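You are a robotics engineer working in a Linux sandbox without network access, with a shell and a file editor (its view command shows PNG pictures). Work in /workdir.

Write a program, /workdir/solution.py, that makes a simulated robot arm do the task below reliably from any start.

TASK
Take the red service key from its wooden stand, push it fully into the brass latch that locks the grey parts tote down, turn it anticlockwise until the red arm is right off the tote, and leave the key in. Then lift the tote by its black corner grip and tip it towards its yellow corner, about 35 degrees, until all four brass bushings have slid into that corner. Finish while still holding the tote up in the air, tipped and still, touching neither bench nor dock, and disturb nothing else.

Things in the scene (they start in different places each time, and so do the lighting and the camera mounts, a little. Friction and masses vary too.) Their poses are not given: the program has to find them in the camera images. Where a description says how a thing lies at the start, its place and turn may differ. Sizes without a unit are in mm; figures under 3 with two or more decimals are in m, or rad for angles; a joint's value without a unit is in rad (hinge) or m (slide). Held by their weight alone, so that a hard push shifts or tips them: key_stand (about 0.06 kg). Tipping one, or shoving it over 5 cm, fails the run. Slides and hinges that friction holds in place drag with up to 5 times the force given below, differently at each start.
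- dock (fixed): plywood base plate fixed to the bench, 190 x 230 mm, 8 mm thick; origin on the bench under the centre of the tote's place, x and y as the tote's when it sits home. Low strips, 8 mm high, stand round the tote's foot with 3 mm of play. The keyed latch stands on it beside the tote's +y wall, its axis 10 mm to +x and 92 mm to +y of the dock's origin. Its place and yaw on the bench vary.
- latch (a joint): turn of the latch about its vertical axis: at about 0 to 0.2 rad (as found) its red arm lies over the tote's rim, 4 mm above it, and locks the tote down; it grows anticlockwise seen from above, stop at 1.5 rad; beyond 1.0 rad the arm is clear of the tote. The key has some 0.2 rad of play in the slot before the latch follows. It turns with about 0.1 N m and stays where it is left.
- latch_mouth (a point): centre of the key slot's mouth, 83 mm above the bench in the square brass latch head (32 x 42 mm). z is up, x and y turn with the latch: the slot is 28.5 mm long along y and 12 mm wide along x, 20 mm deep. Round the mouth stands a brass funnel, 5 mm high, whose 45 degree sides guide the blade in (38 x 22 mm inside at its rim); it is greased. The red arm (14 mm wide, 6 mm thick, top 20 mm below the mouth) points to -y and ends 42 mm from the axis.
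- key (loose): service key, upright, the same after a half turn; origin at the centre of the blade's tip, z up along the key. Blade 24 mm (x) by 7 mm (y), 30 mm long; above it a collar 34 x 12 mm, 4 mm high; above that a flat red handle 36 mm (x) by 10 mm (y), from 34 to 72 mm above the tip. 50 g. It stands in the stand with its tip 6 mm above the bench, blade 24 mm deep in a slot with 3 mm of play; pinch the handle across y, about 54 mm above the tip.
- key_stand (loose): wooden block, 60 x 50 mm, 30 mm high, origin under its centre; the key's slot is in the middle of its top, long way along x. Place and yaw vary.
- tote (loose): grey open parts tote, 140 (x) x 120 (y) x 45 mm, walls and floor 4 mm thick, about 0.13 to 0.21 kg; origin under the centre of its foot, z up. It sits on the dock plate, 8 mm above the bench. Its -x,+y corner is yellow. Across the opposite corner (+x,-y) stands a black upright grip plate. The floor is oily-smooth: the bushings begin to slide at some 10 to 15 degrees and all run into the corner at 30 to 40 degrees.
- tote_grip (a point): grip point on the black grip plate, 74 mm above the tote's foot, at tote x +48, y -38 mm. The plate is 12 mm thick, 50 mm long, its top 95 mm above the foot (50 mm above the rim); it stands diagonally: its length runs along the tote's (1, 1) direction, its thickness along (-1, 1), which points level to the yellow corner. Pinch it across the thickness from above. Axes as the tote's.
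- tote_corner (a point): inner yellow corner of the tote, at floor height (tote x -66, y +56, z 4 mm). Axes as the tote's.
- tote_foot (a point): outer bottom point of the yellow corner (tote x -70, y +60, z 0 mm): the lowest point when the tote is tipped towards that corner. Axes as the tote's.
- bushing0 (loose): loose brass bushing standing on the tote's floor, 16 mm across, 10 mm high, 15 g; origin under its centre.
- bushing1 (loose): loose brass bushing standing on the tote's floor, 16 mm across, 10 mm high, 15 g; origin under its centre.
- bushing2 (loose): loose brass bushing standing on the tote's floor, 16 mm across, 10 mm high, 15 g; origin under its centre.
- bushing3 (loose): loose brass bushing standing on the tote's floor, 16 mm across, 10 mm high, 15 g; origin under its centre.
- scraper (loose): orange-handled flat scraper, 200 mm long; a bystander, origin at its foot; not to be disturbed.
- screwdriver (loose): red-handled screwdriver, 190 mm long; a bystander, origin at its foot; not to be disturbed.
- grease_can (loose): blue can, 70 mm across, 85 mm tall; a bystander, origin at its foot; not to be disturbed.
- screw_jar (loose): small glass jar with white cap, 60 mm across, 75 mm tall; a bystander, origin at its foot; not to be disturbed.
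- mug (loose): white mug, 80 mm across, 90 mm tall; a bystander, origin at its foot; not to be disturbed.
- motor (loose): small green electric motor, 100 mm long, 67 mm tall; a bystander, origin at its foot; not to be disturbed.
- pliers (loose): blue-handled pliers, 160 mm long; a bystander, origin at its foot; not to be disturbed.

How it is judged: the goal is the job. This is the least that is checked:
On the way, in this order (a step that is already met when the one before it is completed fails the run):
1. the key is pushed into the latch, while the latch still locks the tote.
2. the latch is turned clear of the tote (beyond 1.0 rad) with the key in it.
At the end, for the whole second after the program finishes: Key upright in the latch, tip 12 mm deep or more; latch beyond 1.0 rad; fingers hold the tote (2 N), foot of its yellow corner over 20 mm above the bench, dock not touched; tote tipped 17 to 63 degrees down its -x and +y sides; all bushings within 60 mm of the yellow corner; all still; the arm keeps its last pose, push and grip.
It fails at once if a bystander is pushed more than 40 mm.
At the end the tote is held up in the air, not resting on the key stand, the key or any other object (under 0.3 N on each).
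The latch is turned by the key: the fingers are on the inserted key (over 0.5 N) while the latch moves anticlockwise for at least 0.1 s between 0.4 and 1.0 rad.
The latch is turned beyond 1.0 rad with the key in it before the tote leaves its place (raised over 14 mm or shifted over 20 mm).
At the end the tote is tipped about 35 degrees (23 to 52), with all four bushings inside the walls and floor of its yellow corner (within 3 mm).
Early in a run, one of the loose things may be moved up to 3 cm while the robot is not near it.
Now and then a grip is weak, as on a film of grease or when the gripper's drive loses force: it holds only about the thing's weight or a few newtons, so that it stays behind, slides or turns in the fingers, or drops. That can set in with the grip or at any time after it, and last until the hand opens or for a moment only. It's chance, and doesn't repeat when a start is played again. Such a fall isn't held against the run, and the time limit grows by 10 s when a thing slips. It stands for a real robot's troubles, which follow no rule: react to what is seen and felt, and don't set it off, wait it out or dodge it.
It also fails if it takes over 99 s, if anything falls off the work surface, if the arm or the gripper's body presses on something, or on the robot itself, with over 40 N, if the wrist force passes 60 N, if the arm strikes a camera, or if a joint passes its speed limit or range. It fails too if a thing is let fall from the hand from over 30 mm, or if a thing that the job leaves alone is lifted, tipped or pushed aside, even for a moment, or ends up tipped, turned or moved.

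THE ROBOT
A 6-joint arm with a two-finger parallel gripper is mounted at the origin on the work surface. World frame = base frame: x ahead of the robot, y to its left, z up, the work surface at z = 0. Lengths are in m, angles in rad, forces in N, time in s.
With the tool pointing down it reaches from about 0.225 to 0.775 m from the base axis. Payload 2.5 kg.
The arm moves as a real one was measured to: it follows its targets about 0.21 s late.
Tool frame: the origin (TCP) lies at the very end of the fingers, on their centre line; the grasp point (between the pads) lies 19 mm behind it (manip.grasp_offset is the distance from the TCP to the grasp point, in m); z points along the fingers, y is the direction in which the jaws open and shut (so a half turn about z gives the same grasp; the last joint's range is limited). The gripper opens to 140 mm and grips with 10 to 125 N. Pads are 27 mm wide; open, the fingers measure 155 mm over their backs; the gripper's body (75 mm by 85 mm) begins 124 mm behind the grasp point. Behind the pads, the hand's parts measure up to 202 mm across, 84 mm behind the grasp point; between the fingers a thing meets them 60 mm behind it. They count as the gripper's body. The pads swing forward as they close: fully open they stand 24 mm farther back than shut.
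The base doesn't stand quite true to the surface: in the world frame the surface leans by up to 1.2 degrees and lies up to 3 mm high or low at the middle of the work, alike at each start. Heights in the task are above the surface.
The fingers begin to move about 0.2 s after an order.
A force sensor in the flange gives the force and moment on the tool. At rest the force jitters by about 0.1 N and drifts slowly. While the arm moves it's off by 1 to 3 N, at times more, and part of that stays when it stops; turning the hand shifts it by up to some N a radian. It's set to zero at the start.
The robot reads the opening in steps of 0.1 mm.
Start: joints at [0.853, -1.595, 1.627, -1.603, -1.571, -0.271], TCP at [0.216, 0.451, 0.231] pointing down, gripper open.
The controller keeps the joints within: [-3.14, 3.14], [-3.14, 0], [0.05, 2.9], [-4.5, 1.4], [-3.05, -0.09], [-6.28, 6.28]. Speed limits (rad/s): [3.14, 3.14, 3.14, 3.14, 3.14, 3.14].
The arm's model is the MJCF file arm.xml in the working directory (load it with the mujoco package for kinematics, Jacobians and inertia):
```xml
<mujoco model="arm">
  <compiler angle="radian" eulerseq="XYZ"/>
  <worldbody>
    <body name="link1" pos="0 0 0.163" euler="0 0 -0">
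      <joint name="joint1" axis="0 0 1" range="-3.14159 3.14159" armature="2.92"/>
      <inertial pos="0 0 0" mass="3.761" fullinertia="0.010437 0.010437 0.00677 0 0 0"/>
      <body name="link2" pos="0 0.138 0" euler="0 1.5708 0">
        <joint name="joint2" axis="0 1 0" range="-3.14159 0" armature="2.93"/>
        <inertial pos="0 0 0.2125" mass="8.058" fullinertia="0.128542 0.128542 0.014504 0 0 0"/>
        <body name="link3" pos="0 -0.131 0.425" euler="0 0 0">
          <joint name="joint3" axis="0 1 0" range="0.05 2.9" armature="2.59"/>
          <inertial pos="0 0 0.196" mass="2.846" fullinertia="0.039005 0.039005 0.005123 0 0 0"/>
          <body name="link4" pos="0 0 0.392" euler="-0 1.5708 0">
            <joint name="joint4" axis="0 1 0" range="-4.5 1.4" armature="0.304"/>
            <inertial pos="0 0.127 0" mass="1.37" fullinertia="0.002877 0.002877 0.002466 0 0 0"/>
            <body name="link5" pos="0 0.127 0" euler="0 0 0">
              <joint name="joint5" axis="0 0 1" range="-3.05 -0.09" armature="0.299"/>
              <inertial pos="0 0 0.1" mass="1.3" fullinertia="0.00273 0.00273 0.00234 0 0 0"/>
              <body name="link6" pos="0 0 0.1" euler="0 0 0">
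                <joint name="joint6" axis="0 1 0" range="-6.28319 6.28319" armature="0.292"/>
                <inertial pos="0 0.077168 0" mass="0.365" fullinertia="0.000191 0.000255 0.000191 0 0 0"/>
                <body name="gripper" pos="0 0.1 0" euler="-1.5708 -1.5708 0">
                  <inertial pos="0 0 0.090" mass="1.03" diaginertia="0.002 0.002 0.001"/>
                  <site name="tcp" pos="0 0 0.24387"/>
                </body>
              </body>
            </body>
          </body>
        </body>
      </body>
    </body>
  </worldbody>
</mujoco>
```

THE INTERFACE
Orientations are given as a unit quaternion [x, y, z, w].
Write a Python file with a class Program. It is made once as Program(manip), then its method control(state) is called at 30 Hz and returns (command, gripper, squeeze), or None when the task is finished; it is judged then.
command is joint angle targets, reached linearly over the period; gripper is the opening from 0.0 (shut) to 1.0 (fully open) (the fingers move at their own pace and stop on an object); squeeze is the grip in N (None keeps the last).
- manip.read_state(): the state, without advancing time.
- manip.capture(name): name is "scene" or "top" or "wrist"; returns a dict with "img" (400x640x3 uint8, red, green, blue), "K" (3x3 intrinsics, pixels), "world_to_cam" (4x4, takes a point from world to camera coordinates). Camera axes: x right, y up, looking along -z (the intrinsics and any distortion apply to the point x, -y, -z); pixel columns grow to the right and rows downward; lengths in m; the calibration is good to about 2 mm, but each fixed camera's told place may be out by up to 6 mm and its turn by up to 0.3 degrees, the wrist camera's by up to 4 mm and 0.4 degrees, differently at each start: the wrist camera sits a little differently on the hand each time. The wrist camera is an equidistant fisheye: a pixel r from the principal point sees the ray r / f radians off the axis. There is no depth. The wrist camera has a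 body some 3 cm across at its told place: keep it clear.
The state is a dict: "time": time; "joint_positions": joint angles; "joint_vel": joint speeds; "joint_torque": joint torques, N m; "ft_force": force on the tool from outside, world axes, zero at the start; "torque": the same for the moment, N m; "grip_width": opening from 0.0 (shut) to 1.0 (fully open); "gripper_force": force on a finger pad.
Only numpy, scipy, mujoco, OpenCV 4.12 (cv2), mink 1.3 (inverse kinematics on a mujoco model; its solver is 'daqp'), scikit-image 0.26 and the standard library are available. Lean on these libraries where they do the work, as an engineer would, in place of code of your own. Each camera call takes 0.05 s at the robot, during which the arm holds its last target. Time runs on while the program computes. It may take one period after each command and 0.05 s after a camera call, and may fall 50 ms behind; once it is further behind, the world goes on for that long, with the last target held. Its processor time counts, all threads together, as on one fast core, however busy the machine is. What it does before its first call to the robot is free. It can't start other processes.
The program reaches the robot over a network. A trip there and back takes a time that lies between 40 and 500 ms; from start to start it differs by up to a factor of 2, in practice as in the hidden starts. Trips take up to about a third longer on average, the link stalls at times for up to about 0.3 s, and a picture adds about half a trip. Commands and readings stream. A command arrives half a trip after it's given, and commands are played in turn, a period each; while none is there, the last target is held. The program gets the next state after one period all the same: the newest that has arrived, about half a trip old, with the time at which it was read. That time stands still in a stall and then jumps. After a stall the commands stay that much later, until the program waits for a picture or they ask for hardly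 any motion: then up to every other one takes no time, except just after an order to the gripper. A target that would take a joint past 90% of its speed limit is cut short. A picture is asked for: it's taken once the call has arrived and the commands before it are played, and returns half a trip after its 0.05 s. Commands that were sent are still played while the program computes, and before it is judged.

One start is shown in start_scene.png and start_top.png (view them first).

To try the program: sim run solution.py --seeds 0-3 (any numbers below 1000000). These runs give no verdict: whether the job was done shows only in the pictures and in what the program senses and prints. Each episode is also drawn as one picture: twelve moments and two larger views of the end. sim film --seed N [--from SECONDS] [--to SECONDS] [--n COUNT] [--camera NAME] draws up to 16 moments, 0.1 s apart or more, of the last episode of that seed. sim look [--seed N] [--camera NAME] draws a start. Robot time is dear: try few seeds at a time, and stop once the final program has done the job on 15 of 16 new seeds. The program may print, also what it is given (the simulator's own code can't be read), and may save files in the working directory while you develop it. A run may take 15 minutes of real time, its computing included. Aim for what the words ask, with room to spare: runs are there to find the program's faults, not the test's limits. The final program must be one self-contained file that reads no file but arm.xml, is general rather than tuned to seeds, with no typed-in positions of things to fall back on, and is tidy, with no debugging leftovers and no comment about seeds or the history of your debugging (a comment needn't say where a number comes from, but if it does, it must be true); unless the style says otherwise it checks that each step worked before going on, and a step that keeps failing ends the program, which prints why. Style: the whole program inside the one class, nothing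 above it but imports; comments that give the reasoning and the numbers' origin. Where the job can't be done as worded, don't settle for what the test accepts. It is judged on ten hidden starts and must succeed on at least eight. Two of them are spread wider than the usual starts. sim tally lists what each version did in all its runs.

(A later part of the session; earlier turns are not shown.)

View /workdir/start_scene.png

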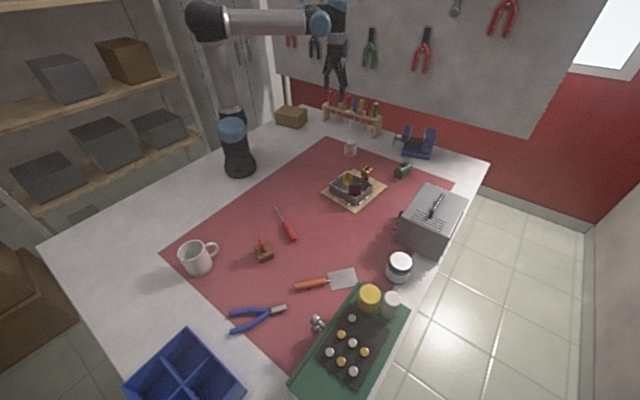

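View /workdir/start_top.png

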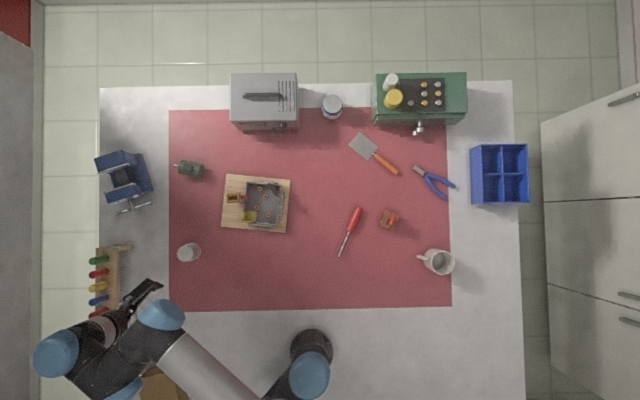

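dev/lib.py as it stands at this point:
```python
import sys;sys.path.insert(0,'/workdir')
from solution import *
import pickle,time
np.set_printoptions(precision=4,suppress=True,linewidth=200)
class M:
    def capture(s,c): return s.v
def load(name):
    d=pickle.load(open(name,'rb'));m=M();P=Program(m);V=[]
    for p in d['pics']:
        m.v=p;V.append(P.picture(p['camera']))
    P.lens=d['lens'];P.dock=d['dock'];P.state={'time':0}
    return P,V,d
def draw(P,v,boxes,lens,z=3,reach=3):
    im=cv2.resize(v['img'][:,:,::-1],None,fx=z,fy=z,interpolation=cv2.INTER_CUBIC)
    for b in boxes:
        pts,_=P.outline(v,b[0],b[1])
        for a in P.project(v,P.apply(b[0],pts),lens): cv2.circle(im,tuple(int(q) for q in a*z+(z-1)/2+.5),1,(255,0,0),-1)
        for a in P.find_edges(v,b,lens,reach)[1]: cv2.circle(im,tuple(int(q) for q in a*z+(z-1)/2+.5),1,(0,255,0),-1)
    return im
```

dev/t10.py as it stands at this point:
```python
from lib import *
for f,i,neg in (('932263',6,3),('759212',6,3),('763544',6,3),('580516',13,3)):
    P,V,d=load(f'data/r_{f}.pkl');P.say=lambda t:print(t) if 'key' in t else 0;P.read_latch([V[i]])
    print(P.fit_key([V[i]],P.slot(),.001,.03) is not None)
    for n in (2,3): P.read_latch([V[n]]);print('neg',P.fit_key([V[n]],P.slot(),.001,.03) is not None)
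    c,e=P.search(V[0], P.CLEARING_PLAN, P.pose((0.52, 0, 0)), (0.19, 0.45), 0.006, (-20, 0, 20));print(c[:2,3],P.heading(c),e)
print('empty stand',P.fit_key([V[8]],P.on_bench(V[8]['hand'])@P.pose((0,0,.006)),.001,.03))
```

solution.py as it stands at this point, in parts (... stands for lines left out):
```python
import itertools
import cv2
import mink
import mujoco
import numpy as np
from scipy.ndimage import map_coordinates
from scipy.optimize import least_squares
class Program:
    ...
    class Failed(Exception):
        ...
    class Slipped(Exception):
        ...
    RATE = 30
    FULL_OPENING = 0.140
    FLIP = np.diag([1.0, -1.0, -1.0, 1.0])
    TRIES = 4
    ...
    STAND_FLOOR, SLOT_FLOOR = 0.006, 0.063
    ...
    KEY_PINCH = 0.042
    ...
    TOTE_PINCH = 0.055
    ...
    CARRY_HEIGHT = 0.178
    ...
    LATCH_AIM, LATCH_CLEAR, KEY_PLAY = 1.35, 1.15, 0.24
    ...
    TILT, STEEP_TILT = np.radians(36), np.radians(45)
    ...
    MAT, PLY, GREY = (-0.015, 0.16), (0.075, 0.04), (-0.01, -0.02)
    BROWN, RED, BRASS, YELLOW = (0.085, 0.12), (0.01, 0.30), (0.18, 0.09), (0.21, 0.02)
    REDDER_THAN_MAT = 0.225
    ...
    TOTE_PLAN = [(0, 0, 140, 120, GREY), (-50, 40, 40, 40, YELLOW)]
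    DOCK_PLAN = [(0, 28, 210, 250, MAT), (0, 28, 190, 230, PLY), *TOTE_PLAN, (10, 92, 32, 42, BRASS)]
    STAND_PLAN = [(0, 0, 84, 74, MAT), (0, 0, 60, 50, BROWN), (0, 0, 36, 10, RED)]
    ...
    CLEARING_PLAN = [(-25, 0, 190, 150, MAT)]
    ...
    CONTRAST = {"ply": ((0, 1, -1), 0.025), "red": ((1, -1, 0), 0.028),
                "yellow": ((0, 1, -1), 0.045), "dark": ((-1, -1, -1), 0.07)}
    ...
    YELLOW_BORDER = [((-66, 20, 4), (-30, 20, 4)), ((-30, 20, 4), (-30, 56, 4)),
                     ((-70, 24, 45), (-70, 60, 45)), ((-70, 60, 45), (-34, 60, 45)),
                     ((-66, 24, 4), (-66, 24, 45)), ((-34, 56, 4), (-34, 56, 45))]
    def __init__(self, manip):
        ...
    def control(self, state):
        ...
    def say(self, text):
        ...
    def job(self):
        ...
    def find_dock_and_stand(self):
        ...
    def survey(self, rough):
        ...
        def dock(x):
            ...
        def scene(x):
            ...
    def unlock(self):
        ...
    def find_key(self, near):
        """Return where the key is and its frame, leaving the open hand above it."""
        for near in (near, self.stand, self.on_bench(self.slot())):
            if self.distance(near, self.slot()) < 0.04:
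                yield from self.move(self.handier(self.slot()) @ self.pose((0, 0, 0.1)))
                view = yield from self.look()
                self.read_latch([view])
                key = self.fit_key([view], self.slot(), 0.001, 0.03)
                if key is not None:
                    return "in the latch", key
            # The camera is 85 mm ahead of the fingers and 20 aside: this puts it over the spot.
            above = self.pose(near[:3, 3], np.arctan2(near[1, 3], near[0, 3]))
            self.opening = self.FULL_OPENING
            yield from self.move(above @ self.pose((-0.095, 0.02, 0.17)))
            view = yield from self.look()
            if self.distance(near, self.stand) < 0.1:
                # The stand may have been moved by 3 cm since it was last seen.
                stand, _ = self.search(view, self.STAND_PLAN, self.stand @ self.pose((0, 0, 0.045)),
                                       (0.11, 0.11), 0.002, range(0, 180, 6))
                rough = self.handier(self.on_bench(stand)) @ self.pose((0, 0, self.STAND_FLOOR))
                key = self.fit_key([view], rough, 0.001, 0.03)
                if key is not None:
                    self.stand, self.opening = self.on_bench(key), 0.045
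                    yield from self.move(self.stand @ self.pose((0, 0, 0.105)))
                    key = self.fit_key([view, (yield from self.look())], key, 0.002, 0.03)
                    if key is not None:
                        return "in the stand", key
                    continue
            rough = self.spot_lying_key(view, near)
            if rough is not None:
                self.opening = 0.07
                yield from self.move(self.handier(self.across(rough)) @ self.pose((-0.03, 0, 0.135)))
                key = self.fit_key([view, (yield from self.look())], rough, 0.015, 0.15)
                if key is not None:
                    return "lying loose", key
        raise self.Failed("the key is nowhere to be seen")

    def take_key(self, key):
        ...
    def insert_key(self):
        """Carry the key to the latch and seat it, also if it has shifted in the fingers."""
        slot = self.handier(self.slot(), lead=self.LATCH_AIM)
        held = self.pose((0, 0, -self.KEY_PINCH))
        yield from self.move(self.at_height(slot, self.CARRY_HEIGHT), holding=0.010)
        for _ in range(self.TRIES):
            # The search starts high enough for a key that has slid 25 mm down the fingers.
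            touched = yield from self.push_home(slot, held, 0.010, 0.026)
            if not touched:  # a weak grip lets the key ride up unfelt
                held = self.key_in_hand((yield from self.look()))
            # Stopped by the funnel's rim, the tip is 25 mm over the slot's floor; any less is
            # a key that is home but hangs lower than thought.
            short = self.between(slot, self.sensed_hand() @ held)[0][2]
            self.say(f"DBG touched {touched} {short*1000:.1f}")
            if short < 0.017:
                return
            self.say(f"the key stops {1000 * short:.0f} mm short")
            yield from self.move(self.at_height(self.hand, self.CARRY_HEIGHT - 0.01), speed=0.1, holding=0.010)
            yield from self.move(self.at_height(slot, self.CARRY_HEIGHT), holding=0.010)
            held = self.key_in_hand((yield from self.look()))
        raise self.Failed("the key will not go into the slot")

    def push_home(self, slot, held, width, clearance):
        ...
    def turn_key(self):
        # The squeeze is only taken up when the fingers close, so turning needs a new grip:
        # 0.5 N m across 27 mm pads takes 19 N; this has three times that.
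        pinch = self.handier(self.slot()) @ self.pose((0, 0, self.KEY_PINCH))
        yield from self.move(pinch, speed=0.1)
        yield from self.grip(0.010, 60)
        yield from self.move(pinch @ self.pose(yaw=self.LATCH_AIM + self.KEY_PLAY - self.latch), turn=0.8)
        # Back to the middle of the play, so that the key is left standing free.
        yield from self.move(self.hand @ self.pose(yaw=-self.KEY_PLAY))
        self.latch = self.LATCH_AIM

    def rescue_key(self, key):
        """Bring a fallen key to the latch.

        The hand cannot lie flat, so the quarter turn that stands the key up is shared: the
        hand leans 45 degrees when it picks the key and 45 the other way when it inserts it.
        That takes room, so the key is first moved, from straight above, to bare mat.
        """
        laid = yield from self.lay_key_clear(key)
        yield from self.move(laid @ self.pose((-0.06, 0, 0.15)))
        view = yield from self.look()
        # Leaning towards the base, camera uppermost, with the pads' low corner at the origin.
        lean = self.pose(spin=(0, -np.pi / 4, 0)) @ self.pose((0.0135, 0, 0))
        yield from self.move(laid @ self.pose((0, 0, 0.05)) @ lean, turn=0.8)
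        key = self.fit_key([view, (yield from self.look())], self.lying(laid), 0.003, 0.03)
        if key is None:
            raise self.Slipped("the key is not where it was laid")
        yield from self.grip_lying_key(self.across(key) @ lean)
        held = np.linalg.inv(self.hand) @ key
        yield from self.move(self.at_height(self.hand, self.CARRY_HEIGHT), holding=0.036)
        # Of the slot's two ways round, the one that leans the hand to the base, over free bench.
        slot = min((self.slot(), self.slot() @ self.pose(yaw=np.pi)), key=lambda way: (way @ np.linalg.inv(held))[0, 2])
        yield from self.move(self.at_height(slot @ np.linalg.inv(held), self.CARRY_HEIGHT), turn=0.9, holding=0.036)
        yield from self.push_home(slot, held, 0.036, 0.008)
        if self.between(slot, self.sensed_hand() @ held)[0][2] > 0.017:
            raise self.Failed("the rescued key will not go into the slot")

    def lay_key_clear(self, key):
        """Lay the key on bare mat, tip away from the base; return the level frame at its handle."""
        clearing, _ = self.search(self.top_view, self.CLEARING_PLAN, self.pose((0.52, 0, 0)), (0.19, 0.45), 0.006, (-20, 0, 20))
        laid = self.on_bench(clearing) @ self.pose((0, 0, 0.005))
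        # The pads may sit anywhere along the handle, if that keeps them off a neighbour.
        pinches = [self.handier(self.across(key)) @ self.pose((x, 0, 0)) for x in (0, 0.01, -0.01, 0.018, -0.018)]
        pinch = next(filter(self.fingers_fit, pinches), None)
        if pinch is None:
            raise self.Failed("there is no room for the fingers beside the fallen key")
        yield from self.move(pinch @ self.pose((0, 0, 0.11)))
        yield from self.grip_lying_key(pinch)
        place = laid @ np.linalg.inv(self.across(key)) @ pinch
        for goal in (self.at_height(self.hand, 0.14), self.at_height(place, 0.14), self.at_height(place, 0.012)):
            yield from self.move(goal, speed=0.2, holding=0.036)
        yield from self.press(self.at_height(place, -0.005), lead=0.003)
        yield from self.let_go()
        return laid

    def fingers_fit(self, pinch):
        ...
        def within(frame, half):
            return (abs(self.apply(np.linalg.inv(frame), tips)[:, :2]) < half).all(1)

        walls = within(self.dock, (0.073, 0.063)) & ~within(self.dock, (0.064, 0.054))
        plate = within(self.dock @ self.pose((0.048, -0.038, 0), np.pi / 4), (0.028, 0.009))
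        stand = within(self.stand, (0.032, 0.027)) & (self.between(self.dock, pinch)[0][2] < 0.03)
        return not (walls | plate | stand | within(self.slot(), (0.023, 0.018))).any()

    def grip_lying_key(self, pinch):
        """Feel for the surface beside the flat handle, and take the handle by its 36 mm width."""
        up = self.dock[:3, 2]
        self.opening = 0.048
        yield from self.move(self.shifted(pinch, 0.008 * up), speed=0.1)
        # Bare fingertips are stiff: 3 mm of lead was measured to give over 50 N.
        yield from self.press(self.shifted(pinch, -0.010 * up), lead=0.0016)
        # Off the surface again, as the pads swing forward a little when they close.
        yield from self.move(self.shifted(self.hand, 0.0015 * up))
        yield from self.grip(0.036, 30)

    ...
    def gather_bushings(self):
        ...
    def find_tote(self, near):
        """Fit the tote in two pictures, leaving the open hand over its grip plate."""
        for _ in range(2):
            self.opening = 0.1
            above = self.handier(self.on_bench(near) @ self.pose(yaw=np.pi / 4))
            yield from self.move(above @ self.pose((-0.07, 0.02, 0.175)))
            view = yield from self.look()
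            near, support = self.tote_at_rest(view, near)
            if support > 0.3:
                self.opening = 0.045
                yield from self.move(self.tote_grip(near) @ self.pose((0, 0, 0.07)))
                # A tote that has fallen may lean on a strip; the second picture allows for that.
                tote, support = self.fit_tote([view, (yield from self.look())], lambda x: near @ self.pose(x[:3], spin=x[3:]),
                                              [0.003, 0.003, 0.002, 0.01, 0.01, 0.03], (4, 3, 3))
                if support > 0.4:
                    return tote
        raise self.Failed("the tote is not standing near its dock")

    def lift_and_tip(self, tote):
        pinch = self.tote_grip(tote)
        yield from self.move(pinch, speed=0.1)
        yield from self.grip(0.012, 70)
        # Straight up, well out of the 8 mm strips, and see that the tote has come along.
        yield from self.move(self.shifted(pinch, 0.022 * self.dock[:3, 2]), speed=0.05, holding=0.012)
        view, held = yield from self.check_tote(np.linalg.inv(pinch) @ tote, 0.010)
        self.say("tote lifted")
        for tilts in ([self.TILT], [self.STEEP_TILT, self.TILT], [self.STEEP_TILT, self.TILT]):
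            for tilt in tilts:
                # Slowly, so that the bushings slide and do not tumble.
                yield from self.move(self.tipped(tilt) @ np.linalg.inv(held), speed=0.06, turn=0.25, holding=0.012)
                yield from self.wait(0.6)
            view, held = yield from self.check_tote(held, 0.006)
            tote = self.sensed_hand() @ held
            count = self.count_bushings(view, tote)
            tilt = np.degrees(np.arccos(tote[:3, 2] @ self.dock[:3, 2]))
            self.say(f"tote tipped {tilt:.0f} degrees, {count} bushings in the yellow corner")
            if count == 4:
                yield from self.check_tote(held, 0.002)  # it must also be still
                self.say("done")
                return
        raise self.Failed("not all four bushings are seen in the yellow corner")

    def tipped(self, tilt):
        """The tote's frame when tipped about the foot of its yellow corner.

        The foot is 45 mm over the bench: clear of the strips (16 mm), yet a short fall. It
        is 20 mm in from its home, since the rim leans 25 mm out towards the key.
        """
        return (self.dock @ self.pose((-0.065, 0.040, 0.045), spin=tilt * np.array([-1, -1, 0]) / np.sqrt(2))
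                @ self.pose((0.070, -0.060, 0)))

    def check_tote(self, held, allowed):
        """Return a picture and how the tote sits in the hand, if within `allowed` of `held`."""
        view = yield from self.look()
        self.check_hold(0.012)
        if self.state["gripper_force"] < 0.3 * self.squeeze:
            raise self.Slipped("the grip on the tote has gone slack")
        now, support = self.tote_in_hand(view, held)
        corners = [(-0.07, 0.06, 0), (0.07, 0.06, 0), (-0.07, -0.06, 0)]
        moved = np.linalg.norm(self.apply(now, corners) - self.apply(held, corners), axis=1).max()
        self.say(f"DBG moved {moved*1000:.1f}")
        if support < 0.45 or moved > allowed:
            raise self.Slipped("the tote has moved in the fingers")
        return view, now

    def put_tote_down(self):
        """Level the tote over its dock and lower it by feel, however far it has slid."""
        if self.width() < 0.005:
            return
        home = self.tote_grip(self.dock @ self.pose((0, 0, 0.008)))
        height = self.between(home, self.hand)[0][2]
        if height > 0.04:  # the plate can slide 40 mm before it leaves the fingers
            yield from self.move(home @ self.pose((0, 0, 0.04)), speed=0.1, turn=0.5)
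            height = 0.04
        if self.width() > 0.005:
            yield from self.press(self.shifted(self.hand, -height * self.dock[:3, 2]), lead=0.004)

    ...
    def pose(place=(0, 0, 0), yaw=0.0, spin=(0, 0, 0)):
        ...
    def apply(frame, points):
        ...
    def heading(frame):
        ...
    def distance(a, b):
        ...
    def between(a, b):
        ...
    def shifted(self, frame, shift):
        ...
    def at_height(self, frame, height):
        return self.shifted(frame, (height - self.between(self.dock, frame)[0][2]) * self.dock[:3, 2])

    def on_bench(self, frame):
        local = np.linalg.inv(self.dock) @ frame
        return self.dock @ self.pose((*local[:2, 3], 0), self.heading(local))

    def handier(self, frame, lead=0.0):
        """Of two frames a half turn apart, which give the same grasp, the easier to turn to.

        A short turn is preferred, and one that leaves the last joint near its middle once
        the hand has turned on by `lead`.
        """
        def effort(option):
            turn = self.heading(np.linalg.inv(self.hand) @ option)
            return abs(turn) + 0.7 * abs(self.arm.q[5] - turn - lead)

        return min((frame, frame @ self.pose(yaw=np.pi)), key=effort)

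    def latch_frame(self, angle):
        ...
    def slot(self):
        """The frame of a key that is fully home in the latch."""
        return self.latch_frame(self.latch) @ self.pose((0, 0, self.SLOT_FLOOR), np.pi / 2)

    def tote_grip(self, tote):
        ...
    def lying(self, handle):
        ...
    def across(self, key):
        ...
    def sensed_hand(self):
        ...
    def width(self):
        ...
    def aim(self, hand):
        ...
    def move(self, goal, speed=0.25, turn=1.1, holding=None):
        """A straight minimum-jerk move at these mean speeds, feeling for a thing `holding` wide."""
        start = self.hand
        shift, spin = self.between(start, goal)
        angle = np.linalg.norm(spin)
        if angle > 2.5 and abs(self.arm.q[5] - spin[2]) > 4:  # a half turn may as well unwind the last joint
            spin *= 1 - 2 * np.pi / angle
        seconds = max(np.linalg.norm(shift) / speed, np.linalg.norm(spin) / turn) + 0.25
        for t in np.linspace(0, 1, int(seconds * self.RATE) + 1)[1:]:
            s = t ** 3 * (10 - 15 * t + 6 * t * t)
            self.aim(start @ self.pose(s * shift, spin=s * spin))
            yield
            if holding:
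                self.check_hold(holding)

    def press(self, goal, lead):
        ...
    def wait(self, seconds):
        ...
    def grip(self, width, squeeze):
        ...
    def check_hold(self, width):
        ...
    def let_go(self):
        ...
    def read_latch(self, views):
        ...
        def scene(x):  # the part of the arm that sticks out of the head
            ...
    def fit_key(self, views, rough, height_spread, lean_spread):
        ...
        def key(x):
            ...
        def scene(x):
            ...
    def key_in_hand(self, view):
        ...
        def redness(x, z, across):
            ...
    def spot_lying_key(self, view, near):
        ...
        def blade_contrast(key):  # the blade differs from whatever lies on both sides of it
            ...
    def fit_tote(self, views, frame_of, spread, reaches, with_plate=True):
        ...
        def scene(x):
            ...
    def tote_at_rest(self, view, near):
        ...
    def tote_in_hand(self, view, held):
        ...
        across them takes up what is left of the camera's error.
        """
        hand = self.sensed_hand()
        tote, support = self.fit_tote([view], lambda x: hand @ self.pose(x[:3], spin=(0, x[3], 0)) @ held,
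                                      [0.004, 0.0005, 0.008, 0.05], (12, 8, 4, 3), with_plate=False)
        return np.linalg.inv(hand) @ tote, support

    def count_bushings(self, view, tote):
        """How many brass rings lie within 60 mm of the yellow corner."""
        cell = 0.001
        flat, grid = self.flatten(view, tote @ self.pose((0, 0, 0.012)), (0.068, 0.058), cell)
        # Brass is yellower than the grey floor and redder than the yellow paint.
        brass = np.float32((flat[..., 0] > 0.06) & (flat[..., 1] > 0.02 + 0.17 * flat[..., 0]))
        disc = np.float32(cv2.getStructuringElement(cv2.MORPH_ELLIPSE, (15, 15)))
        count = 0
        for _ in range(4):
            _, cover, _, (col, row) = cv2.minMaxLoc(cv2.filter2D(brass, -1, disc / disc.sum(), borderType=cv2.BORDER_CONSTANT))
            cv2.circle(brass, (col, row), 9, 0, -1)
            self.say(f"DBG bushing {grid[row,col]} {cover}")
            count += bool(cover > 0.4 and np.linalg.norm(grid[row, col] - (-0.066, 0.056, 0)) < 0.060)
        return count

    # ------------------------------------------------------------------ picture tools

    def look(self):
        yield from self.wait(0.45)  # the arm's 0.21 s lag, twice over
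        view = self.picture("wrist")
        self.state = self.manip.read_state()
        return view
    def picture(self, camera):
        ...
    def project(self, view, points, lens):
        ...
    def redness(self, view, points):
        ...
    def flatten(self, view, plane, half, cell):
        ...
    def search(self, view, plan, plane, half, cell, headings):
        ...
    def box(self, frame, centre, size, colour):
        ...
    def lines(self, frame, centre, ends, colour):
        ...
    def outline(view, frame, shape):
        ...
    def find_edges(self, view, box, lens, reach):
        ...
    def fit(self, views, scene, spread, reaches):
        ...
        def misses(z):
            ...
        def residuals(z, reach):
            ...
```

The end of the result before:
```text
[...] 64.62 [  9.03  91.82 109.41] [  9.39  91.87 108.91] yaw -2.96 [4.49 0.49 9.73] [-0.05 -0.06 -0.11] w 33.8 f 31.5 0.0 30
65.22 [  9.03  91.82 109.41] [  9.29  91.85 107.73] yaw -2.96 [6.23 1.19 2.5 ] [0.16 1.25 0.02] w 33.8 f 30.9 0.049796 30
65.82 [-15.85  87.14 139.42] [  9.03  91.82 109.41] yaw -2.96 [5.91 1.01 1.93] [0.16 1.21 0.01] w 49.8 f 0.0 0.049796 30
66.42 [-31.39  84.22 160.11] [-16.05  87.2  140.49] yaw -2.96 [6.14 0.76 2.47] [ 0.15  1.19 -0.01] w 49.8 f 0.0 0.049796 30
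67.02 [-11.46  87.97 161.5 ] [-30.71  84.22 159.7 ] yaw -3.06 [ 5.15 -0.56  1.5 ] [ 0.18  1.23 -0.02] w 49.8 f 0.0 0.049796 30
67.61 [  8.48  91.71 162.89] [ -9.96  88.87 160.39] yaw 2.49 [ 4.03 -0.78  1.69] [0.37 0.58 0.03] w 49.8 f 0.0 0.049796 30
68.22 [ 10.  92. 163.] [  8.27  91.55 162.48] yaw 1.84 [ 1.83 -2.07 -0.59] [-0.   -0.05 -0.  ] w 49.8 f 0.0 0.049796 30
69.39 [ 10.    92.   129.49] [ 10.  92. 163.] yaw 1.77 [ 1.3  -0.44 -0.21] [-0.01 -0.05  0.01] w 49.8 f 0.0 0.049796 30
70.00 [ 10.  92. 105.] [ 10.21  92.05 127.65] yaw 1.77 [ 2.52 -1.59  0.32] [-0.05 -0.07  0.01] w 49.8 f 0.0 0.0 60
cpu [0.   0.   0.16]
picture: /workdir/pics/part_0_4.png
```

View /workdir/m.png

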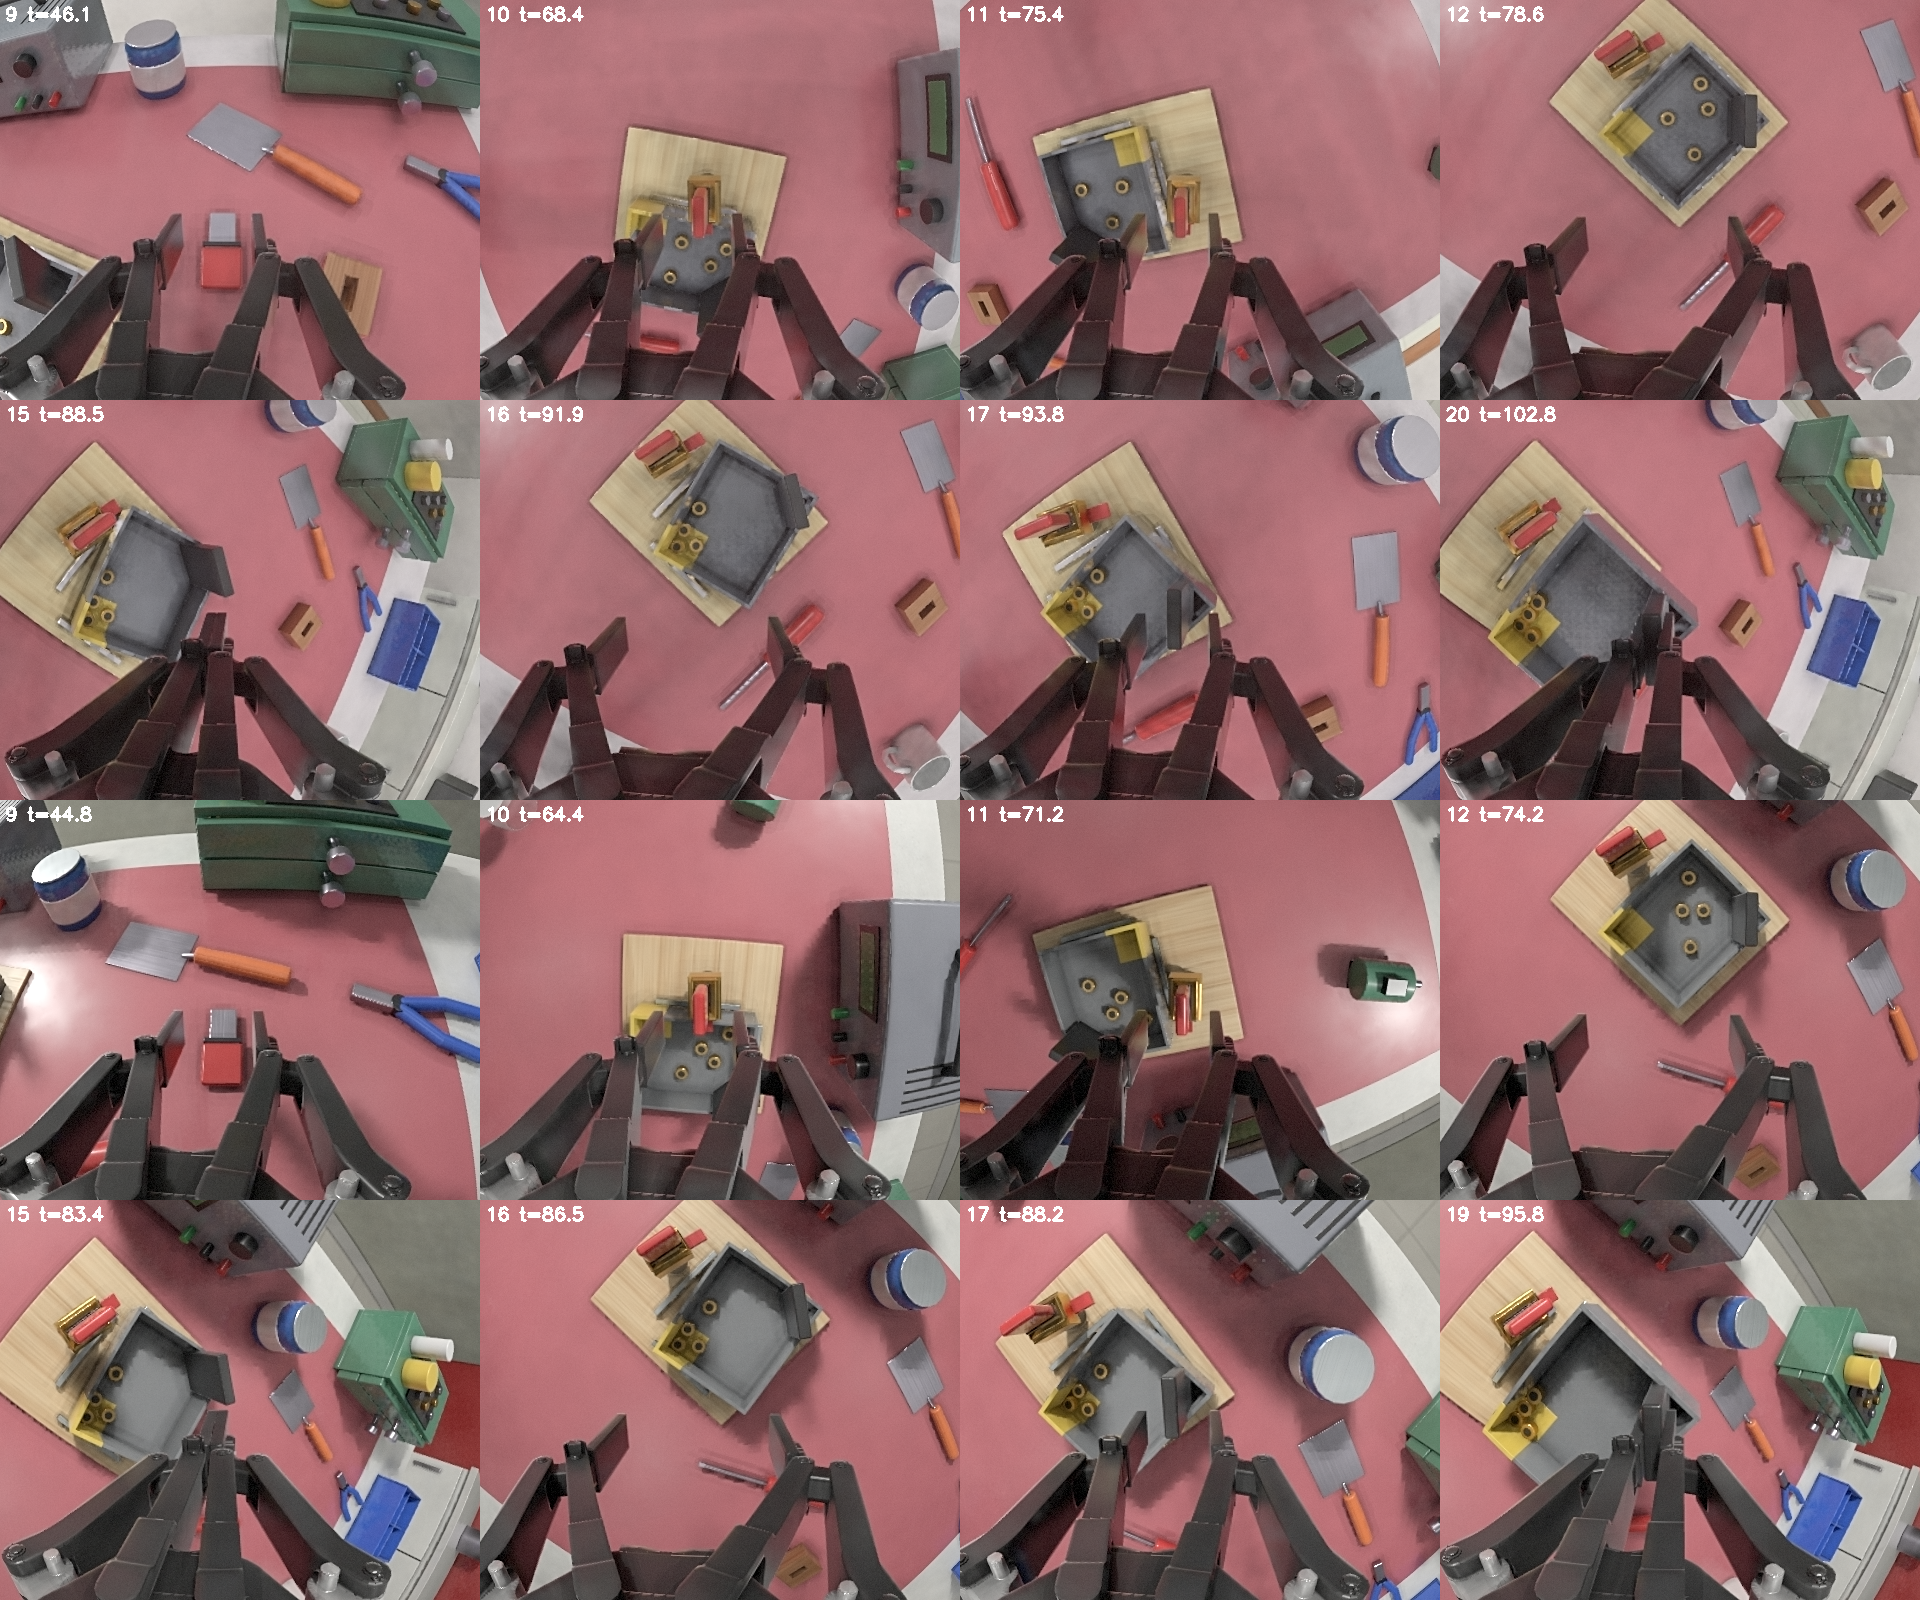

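```bash
cd /workdir; python - <<'E'
s=open('solution.py').read()
def R(a,b):
    global s
    assert s.count(a)>=1,a
    s=s.replace(a,b)
R('def handier(self, frame, lead=0.0):','def handier(self, frame):')
R('''        A short turn is preferred, and one that leaves the last joint near its middle once
        the hand has turned on by `lead`.
''','''        A short turn is preferred, and one that leaves the last joint near its middle.
''')
R('abs(self.arm.q[5] - turn - lead)','abs(self.arm.q[5] - turn)')
R('self.handier(self.slot(), lead=self.LATCH_AIM)','self.slot()')
R('self.handier(self.slot())','self.slot()')
R('''        """The frame of a key that is fully home in the latch."""
        return self.latch_frame(self.latch) @ self.pose((0, 0, self.SLOT_FLOOR), np.pi / 2)''','''        """The frame of a key fully home, x along the red arm: from that side the camera sees both."""
        return self.latch_frame(self.latch) @ self.pose((0, 0, self.SLOT_FLOOR), -np.pi / 2)''')
R('''        if angle > 2.5 and abs(self.arm.q[5] - spin[2]) > 4:  # a half turn may as well unwind the last joint
''','''        # A half turn can go either way. Take the way that leaves the last joint nearer
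        # +1 rad, since turning the key winds it down by 1.6.
        if angle > 2.5 and abs(self.arm.q[5] - spin[2] - 1) > np.pi:
''')
R('''            above = self.handier(self.on_bench(near) @ self.pose(yaw=np.pi / 4))
            yield from self.move(above @ self.pose((-0.07, 0.02, 0.175)))''','''            # From the grip's side of the tote the camera looks into the yellow corner.
            above = self.handier(self.on_bench(near) @ self.pose((0.025, -0.02, 0), np.pi / 4))
            yield from self.move(above @ self.pose((-0.06, 0.02, 0.175)))''')
R('''            if support > 0.3:
                self.opening = 0.045''','''            if support > 0.2:
                self.opening = 0.045''')
R('''                if support > 0.4:
                    return tote''','''                if support > 0.35:
                    return tote''')
a=s.index('        view, held = yield from self.check_tote(np.linalg.inv(pinch)');b=s.index('    def tipped(')
s=s[:a]+'''        _, held = yield from self.check_tote(np.linalg.inv(pinch) @ tote, 0.014)
        self.say("tote lifted")
        for tilts in ([self.TILT], [self.STEEP_TILT, self.TILT], [self.STEEP_TILT, self.TILT]):
            for tilt in tilts:
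                # Slowly, so that the bushings slide and do not tumble.
                yield from self.move(self.tipped(tilt) @ np.linalg.inv(held), speed=0.06, turn=0.25, holding=0.012)
                yield from self.wait(0.4)
            view, tote = yield from self.see_tote_still(held)
            gathered = self.bushings_gathered(view, tote)
            tilt = np.degrees(np.arccos(tote[:3, 2] @ self.dock[:3, 2]))
            self.say(f"tote held still at {tilt:.0f} degrees, {'all four' if gathered else 'not all'} bushings in the corner")
            if gathered:
                return
        raise self.Failed("not all four bushings are seen in the yellow corner")

    def see_tote_still(self, held):
        """Look until two pictures running agree to 2 mm; return the last and the tote's frame."""
        before = None
        for _ in range(self.TRIES):
            # 10 mm of slip costs at most 4 degrees of tilt, and leaves the foot well clear.
            view, now = yield from self.check_tote(held, 0.010)
            if before is not None and self.tote_shift(before, now) < 0.002:
                return view, self.sensed_hand() @ now
            before = now
        raise self.Slipped("the tote is creeping out of the fingers")

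'''+s[b:]
a=s.index('        corners = [(-0.07');b=s.index('    def put_tote_down(')
s=s[:a]+'''        if support < 0.4 or self.tote_shift(held, now) > allowed:
            raise self.Slipped("the tote has moved in the fingers")
        return view, now

    def tote_shift(self, a, b):
        """The farthest that a corner of the tote's foot moves between two frames."""
        corners = list(itertools.product((-0.07, 0.07), (-0.06, 0.06), [0]))
        shift = np.linalg.norm(self.apply(a, corners) - self.apply(b, corners), axis=1).max()
        self.say(f"DBG moved {shift*1000:.1f}")
        return shift

'''+s[b:]
a=s.index('    def count_bushings(');b=s.index('    # ------------------------------------------------------------------ picture tools')
s=s[:a]+'''    def bushings_gathered(self, view, tote):
        """Whether four brass rings lie within 60 mm of the yellow corner, and none elsewhere."""
        flat, grid = self.flatten(view, tote @ self.pose((0, 0, 0.012)), (0.068, 0.058), 0.001)
        # Brass is yellower than the grey floor and redder than the yellow paint.
        brass = np.float32((flat[..., 0] > 0.06) & (flat[..., 1] > 0.02 + 0.17 * flat[..., 0]))
        disc = np.float32(cv2.getStructuringElement(cv2.MORPH_ELLIPSE, (15, 15)))
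        distances = []
        while True:  # pick off 16 mm discs that are at least half brass, the best first
            _, cover, _, (col, row) = cv2.minMaxLoc(cv2.filter2D(brass, -1, disc / disc.sum(), borderType=cv2.BORDER_CONSTANT))
            self.say(f"DBG bushing {grid[row,col]} {cover}")
            if cover < 0.5:
                return len(distances) >= 4 and max(distances) < 0.060
            cv2.circle(brass, (col, row), 9, 0, -1)
            distances.append(np.linalg.norm(grid[row, col] - (-0.066, 0.056, 0)))

'''+s[b:]
R('''        yield from self.grip_lying_key(self.across(key) @ lean)''','''        yield from self.grip_lying_key(self.across(key) @ lean, 0.002)''')
R('''        yield from self.grip_lying_key(pinch)''','''        yield from self.grip_lying_key(pinch, 0.006)''')
R('''    def grip_lying_key(self, pinch):
        """Feel for the surface beside the flat handle, and take the handle by its 36 mm width."""''','''    def grip_lying_key(self, pinch, start):
        """Feel for the surface from `start` over the flat handle's centre, and take its 36 mm width."""''')
R('self.shifted(pinch, 0.008 * up)','self.shifted(pinch, start * up)')
open('solution.py','w').write(s)
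E
cat > dev/t11.py <<'E'
from lib import *
H=np.linalg.inv(Program.pose((.048,-.038,.055),np.pi/4))
for f,idx in (('580516',(17,18)),('932263',(-3,-1)),('759212',(-1,)),('763544',(18,20)),('28167',(18,20))):
    P,V,d=load(f'data/r_{f}.pkl')
    for i in idx:
        P.sensed_hand=lambda:V[i]['hand'];h,s=P.tote_in_hand(V[i],H);print(f,i,P.bushings_gathered(V[i],V[i]['hand']@h))
E
python dev/t11.py
```

```text
  0.0 s  DBG tote [0.0023 0.0003 0.0028 0.01  ] [0.8514 0.6562]
  0.0 s  DBG bushing [ 0.024 -0.008  0.   ] 0.8698225021362305
  0.0 s  DBG bushing [0.007 0.017 0.   ] 0.8698225021362305
  0.0 s  DBG bushing [0.053 0.021 0.   ] 0.37278106808662415
580516 17 False
  0.0 s  DBG tote [ 0.0042 -0.0006  0.0036  0.0591] [0.8649 0.3229]
  0.0 s  DBG bushing [-0.058  0.03  -0.   ] 1.0
  0.0 s  DBG bushing [-0.053  0.045 -0.   ] 1.0
  0.0 s  DBG bushing [-0.036  0.047 -0.   ] 1.0
  0.0 s  DBG bushing [-0.023  0.048 -0.   ] 0.8224852085113525
  0.0 s  DBG bushing [-0.06  0.05 -0.  ] 0.4615384638309479
580516 18 True
  0.0 s  DBG tote [-0.0001  0.0001 -0.001   0.0015] [0.8378 0.625 ]
  0.0 s  DBG bushing [-0.061  0.029 -0.   ] 1.0
  0.0 s  DBG bushing [-0.051  0.042 -0.   ] 1.0
  0.0 s  DBG bushing [-0.026  0.006 -0.   ] 0.9112426042556763
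  0.0 s  DBG bushing [0.009 0.013 0.   ] 0.9053254723548889
  0.0 s  DBG bushing [ 0.027 -0.005  0.   ] 0.8934911489486694
  0.0 s  DBG bushing [-0.039  0.05  -0.   ] 0.8875739574432373
  0.0 s  DBG bushing [-0.062  0.051 -0.   ] 0.8875739574432373
  0.0 s  DBG bushing [ 0.005 -0.029  0.   ] 0.715976357460022
  0.0 s  DBG bushing [-0.048  0.029 -0.   ] 0.4674556255340576
932263 -3 False
  0.0 s  DBG tote [ 0.      0.0001 -0.0002  0.0023] [0.6892 0.5417]
  0.0 s  DBG bushing [-0.057  0.026 -0.   ] 1.0
  0.0 s  DBG bushing [-0.041  0.029 -0.   ] 1.0
  0.0 s  DBG bushing [-0.052  0.041 -0.   ] 1.0
  0.0 s  DBG bushing [-0.036  0.044 -0.   ] 1.0
  0.0 s  DBG bushing [-0.022  0.047 -0.   ] 0.9230769276618958
  0.0 s  DBG bushing [-0.062  0.051 -0.   ] 0.8875739574432373
  0.0 s  DBG bushing [-0.046  0.054 -0.   ] 0.6627218723297119
  0.0 s  DBG bushing [-0.067  0.036 -0.   ] 0.5325443744659424
  0.0 s  DBG bushing [-0.028  0.033 -0.   ] 0.37278106808662415
932263 -1 True
  0.0 s  DBG tote [-0.     -0.0004  0.0005  0.005 ] [0.6757 0.5625]
  0.0 s  DBG bushing [-0.059  0.026 -0.   ] 1.0
  0.0 s  DBG bushing [-0.042  0.026 -0.   ] 1.0
  0.0 s  DBG bushing [-0.032  0.039 -0.   ] 1.0
  0.0 s  DBG bushing [-0.054  0.041 -0.   ] 1.0
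  0.0 s  DBG bushing [-0.042  0.051 -0.   ] 0.9349112510681152
  0.0 s  DBG bushing [-0.062  0.051 -0.   ] 0.8224852085113525
  0.0 s  DBG bushing [-0.023  0.048 -0.   ] 0.7869822382926941
  0.0 s  DBG bushing [-0.03   0.026 -0.   ] 0.5147929191589355
  0.0 s  DBG bushing [-0.068  0.037 -0.   ] 0.40236687660217285
759212 -1 True
  0.0 s  DBG tote [-0.0002 -0.0003 -0.0026 -0.0072] [0.8108 0.625 ]
  0.0 s  DBG bushing [-0.06   0.026 -0.   ] 1.0
  0.0 s  DBG bushing [-0.037  0.026 -0.   ] 1.0
  0.0 s  DBG bushing [-0.049  0.038 -0.   ] 1.0
  0.0 s  DBG bushing [-0.032  0.041 -0.   ] 1.0
  0.0 s  DBG bushing [-0.061  0.049 -0.   ] 1.0
  0.0 s  DBG bushing [-0.005  0.045 -0.   ] 0.9171597957611084
  0.0 s  DBG bushing [-0.045  0.051 -0.   ] 0.9053254723548889
  0.0 s  DBG bushing [-0.031  0.052 -0.   ] 0.5917159914970398
  0.0 s  DBG bushing [-0.064  0.037 -0.   ] 0.4674556255340576
763544 18 False
  0.0 s  DBG tote [-0.0001 -0.0002 -0.0018 -0.0041] [0.7432 0.6354]
  0.0 s  DBG bushing [-0.052  0.026 -0.   ] 1.0
  0.0 s  DBG bushing [-0.036  0.029 -0.   ] 1.0
  0.0 s  DBG bushing [-0.061  0.04  -0.   ] 1.0
  0.0 s  DBG bushing [-0.045  0.043 -0.   ] 1.0
  0.0 s  DBG bushing [-0.028  0.045 -0.   ] 0.9822485446929932
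  0.0 s  DBG bushing [-0.058  0.053 -0.   ] 0.7810651063919067
  0.0 s  DBG bushing [-0.041  0.054 -0.   ] 0.5917159914970398
  0.0 s  DBG bushing [-0.064  0.026 -0.   ] 0.5621302127838135
  0.0 s  DBG bushing [-0.023  0.051 -0.   ] 0.39053255319595337
763544 20 True
  0.0 s  DBG tote [ 0.0066 -0.0002  0.006   0.0053] [0.7297 0.75  ]
  0.0 s  DBG bushing [-0.051  0.027 -0.   ] 1.0
  0.0 s  DBG bushing [-0.033  0.031 -0.   ] 1.0
  0.0 s  DBG bushing [-0.061  0.04  -0.   ] 1.0
  0.0 s  DBG bushing [-0.045  0.043 -0.   ] 1.0
  0.0 s  DBG bushing [-0.028  0.046 -0.   ] 0.976331353187561
  0.0 s  DBG bushing [0.    0.036 0.   ] 0.9467455744743347
  0.0 s  DBG bushing [-0.041  0.018 -0.   ] 0.7988165616989136
  0.0 s  DBG bushing [-0.058  0.053 -0.   ] 0.7810651063919067
  0.0 s  DBG bushing [-0.041  0.054 -0.   ] 0.5739644765853882
  0.0 s  DBG bushing [-0.02   0.039 -0.   ] 0.4792899489402771
28167 18 False
  0.0 s  DBG tote [ 0.0064 -0.0003  0.007  -0.0036] [0.8378 0.625 ]
  0.0 s  DBG bushing [-0.058  0.028 -0.   ] 1.0
  0.0 s  DBG bushing [-0.04  0.03 -0.  ] 1.0
  0.0 s  DBG bushing [-0.053  0.043 -0.   ] 1.0
  0.0 s  DBG bushing [-0.03   0.043 -0.   ] 1.0
  0.0 s  DBG bushing [-0.042  0.051 -0.   ] 0.8224852085113525
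  0.0 s  DBG bushing [-0.062  0.051 -0.   ] 0.7751479148864746
  0.0 s  DBG bushing [-0.022  0.051 -0.   ] 0.7337278127670288
  0.0 s  DBG bushing [-0.067  0.036 -0.   ] 0.41420120000839233
28167 20 True
```

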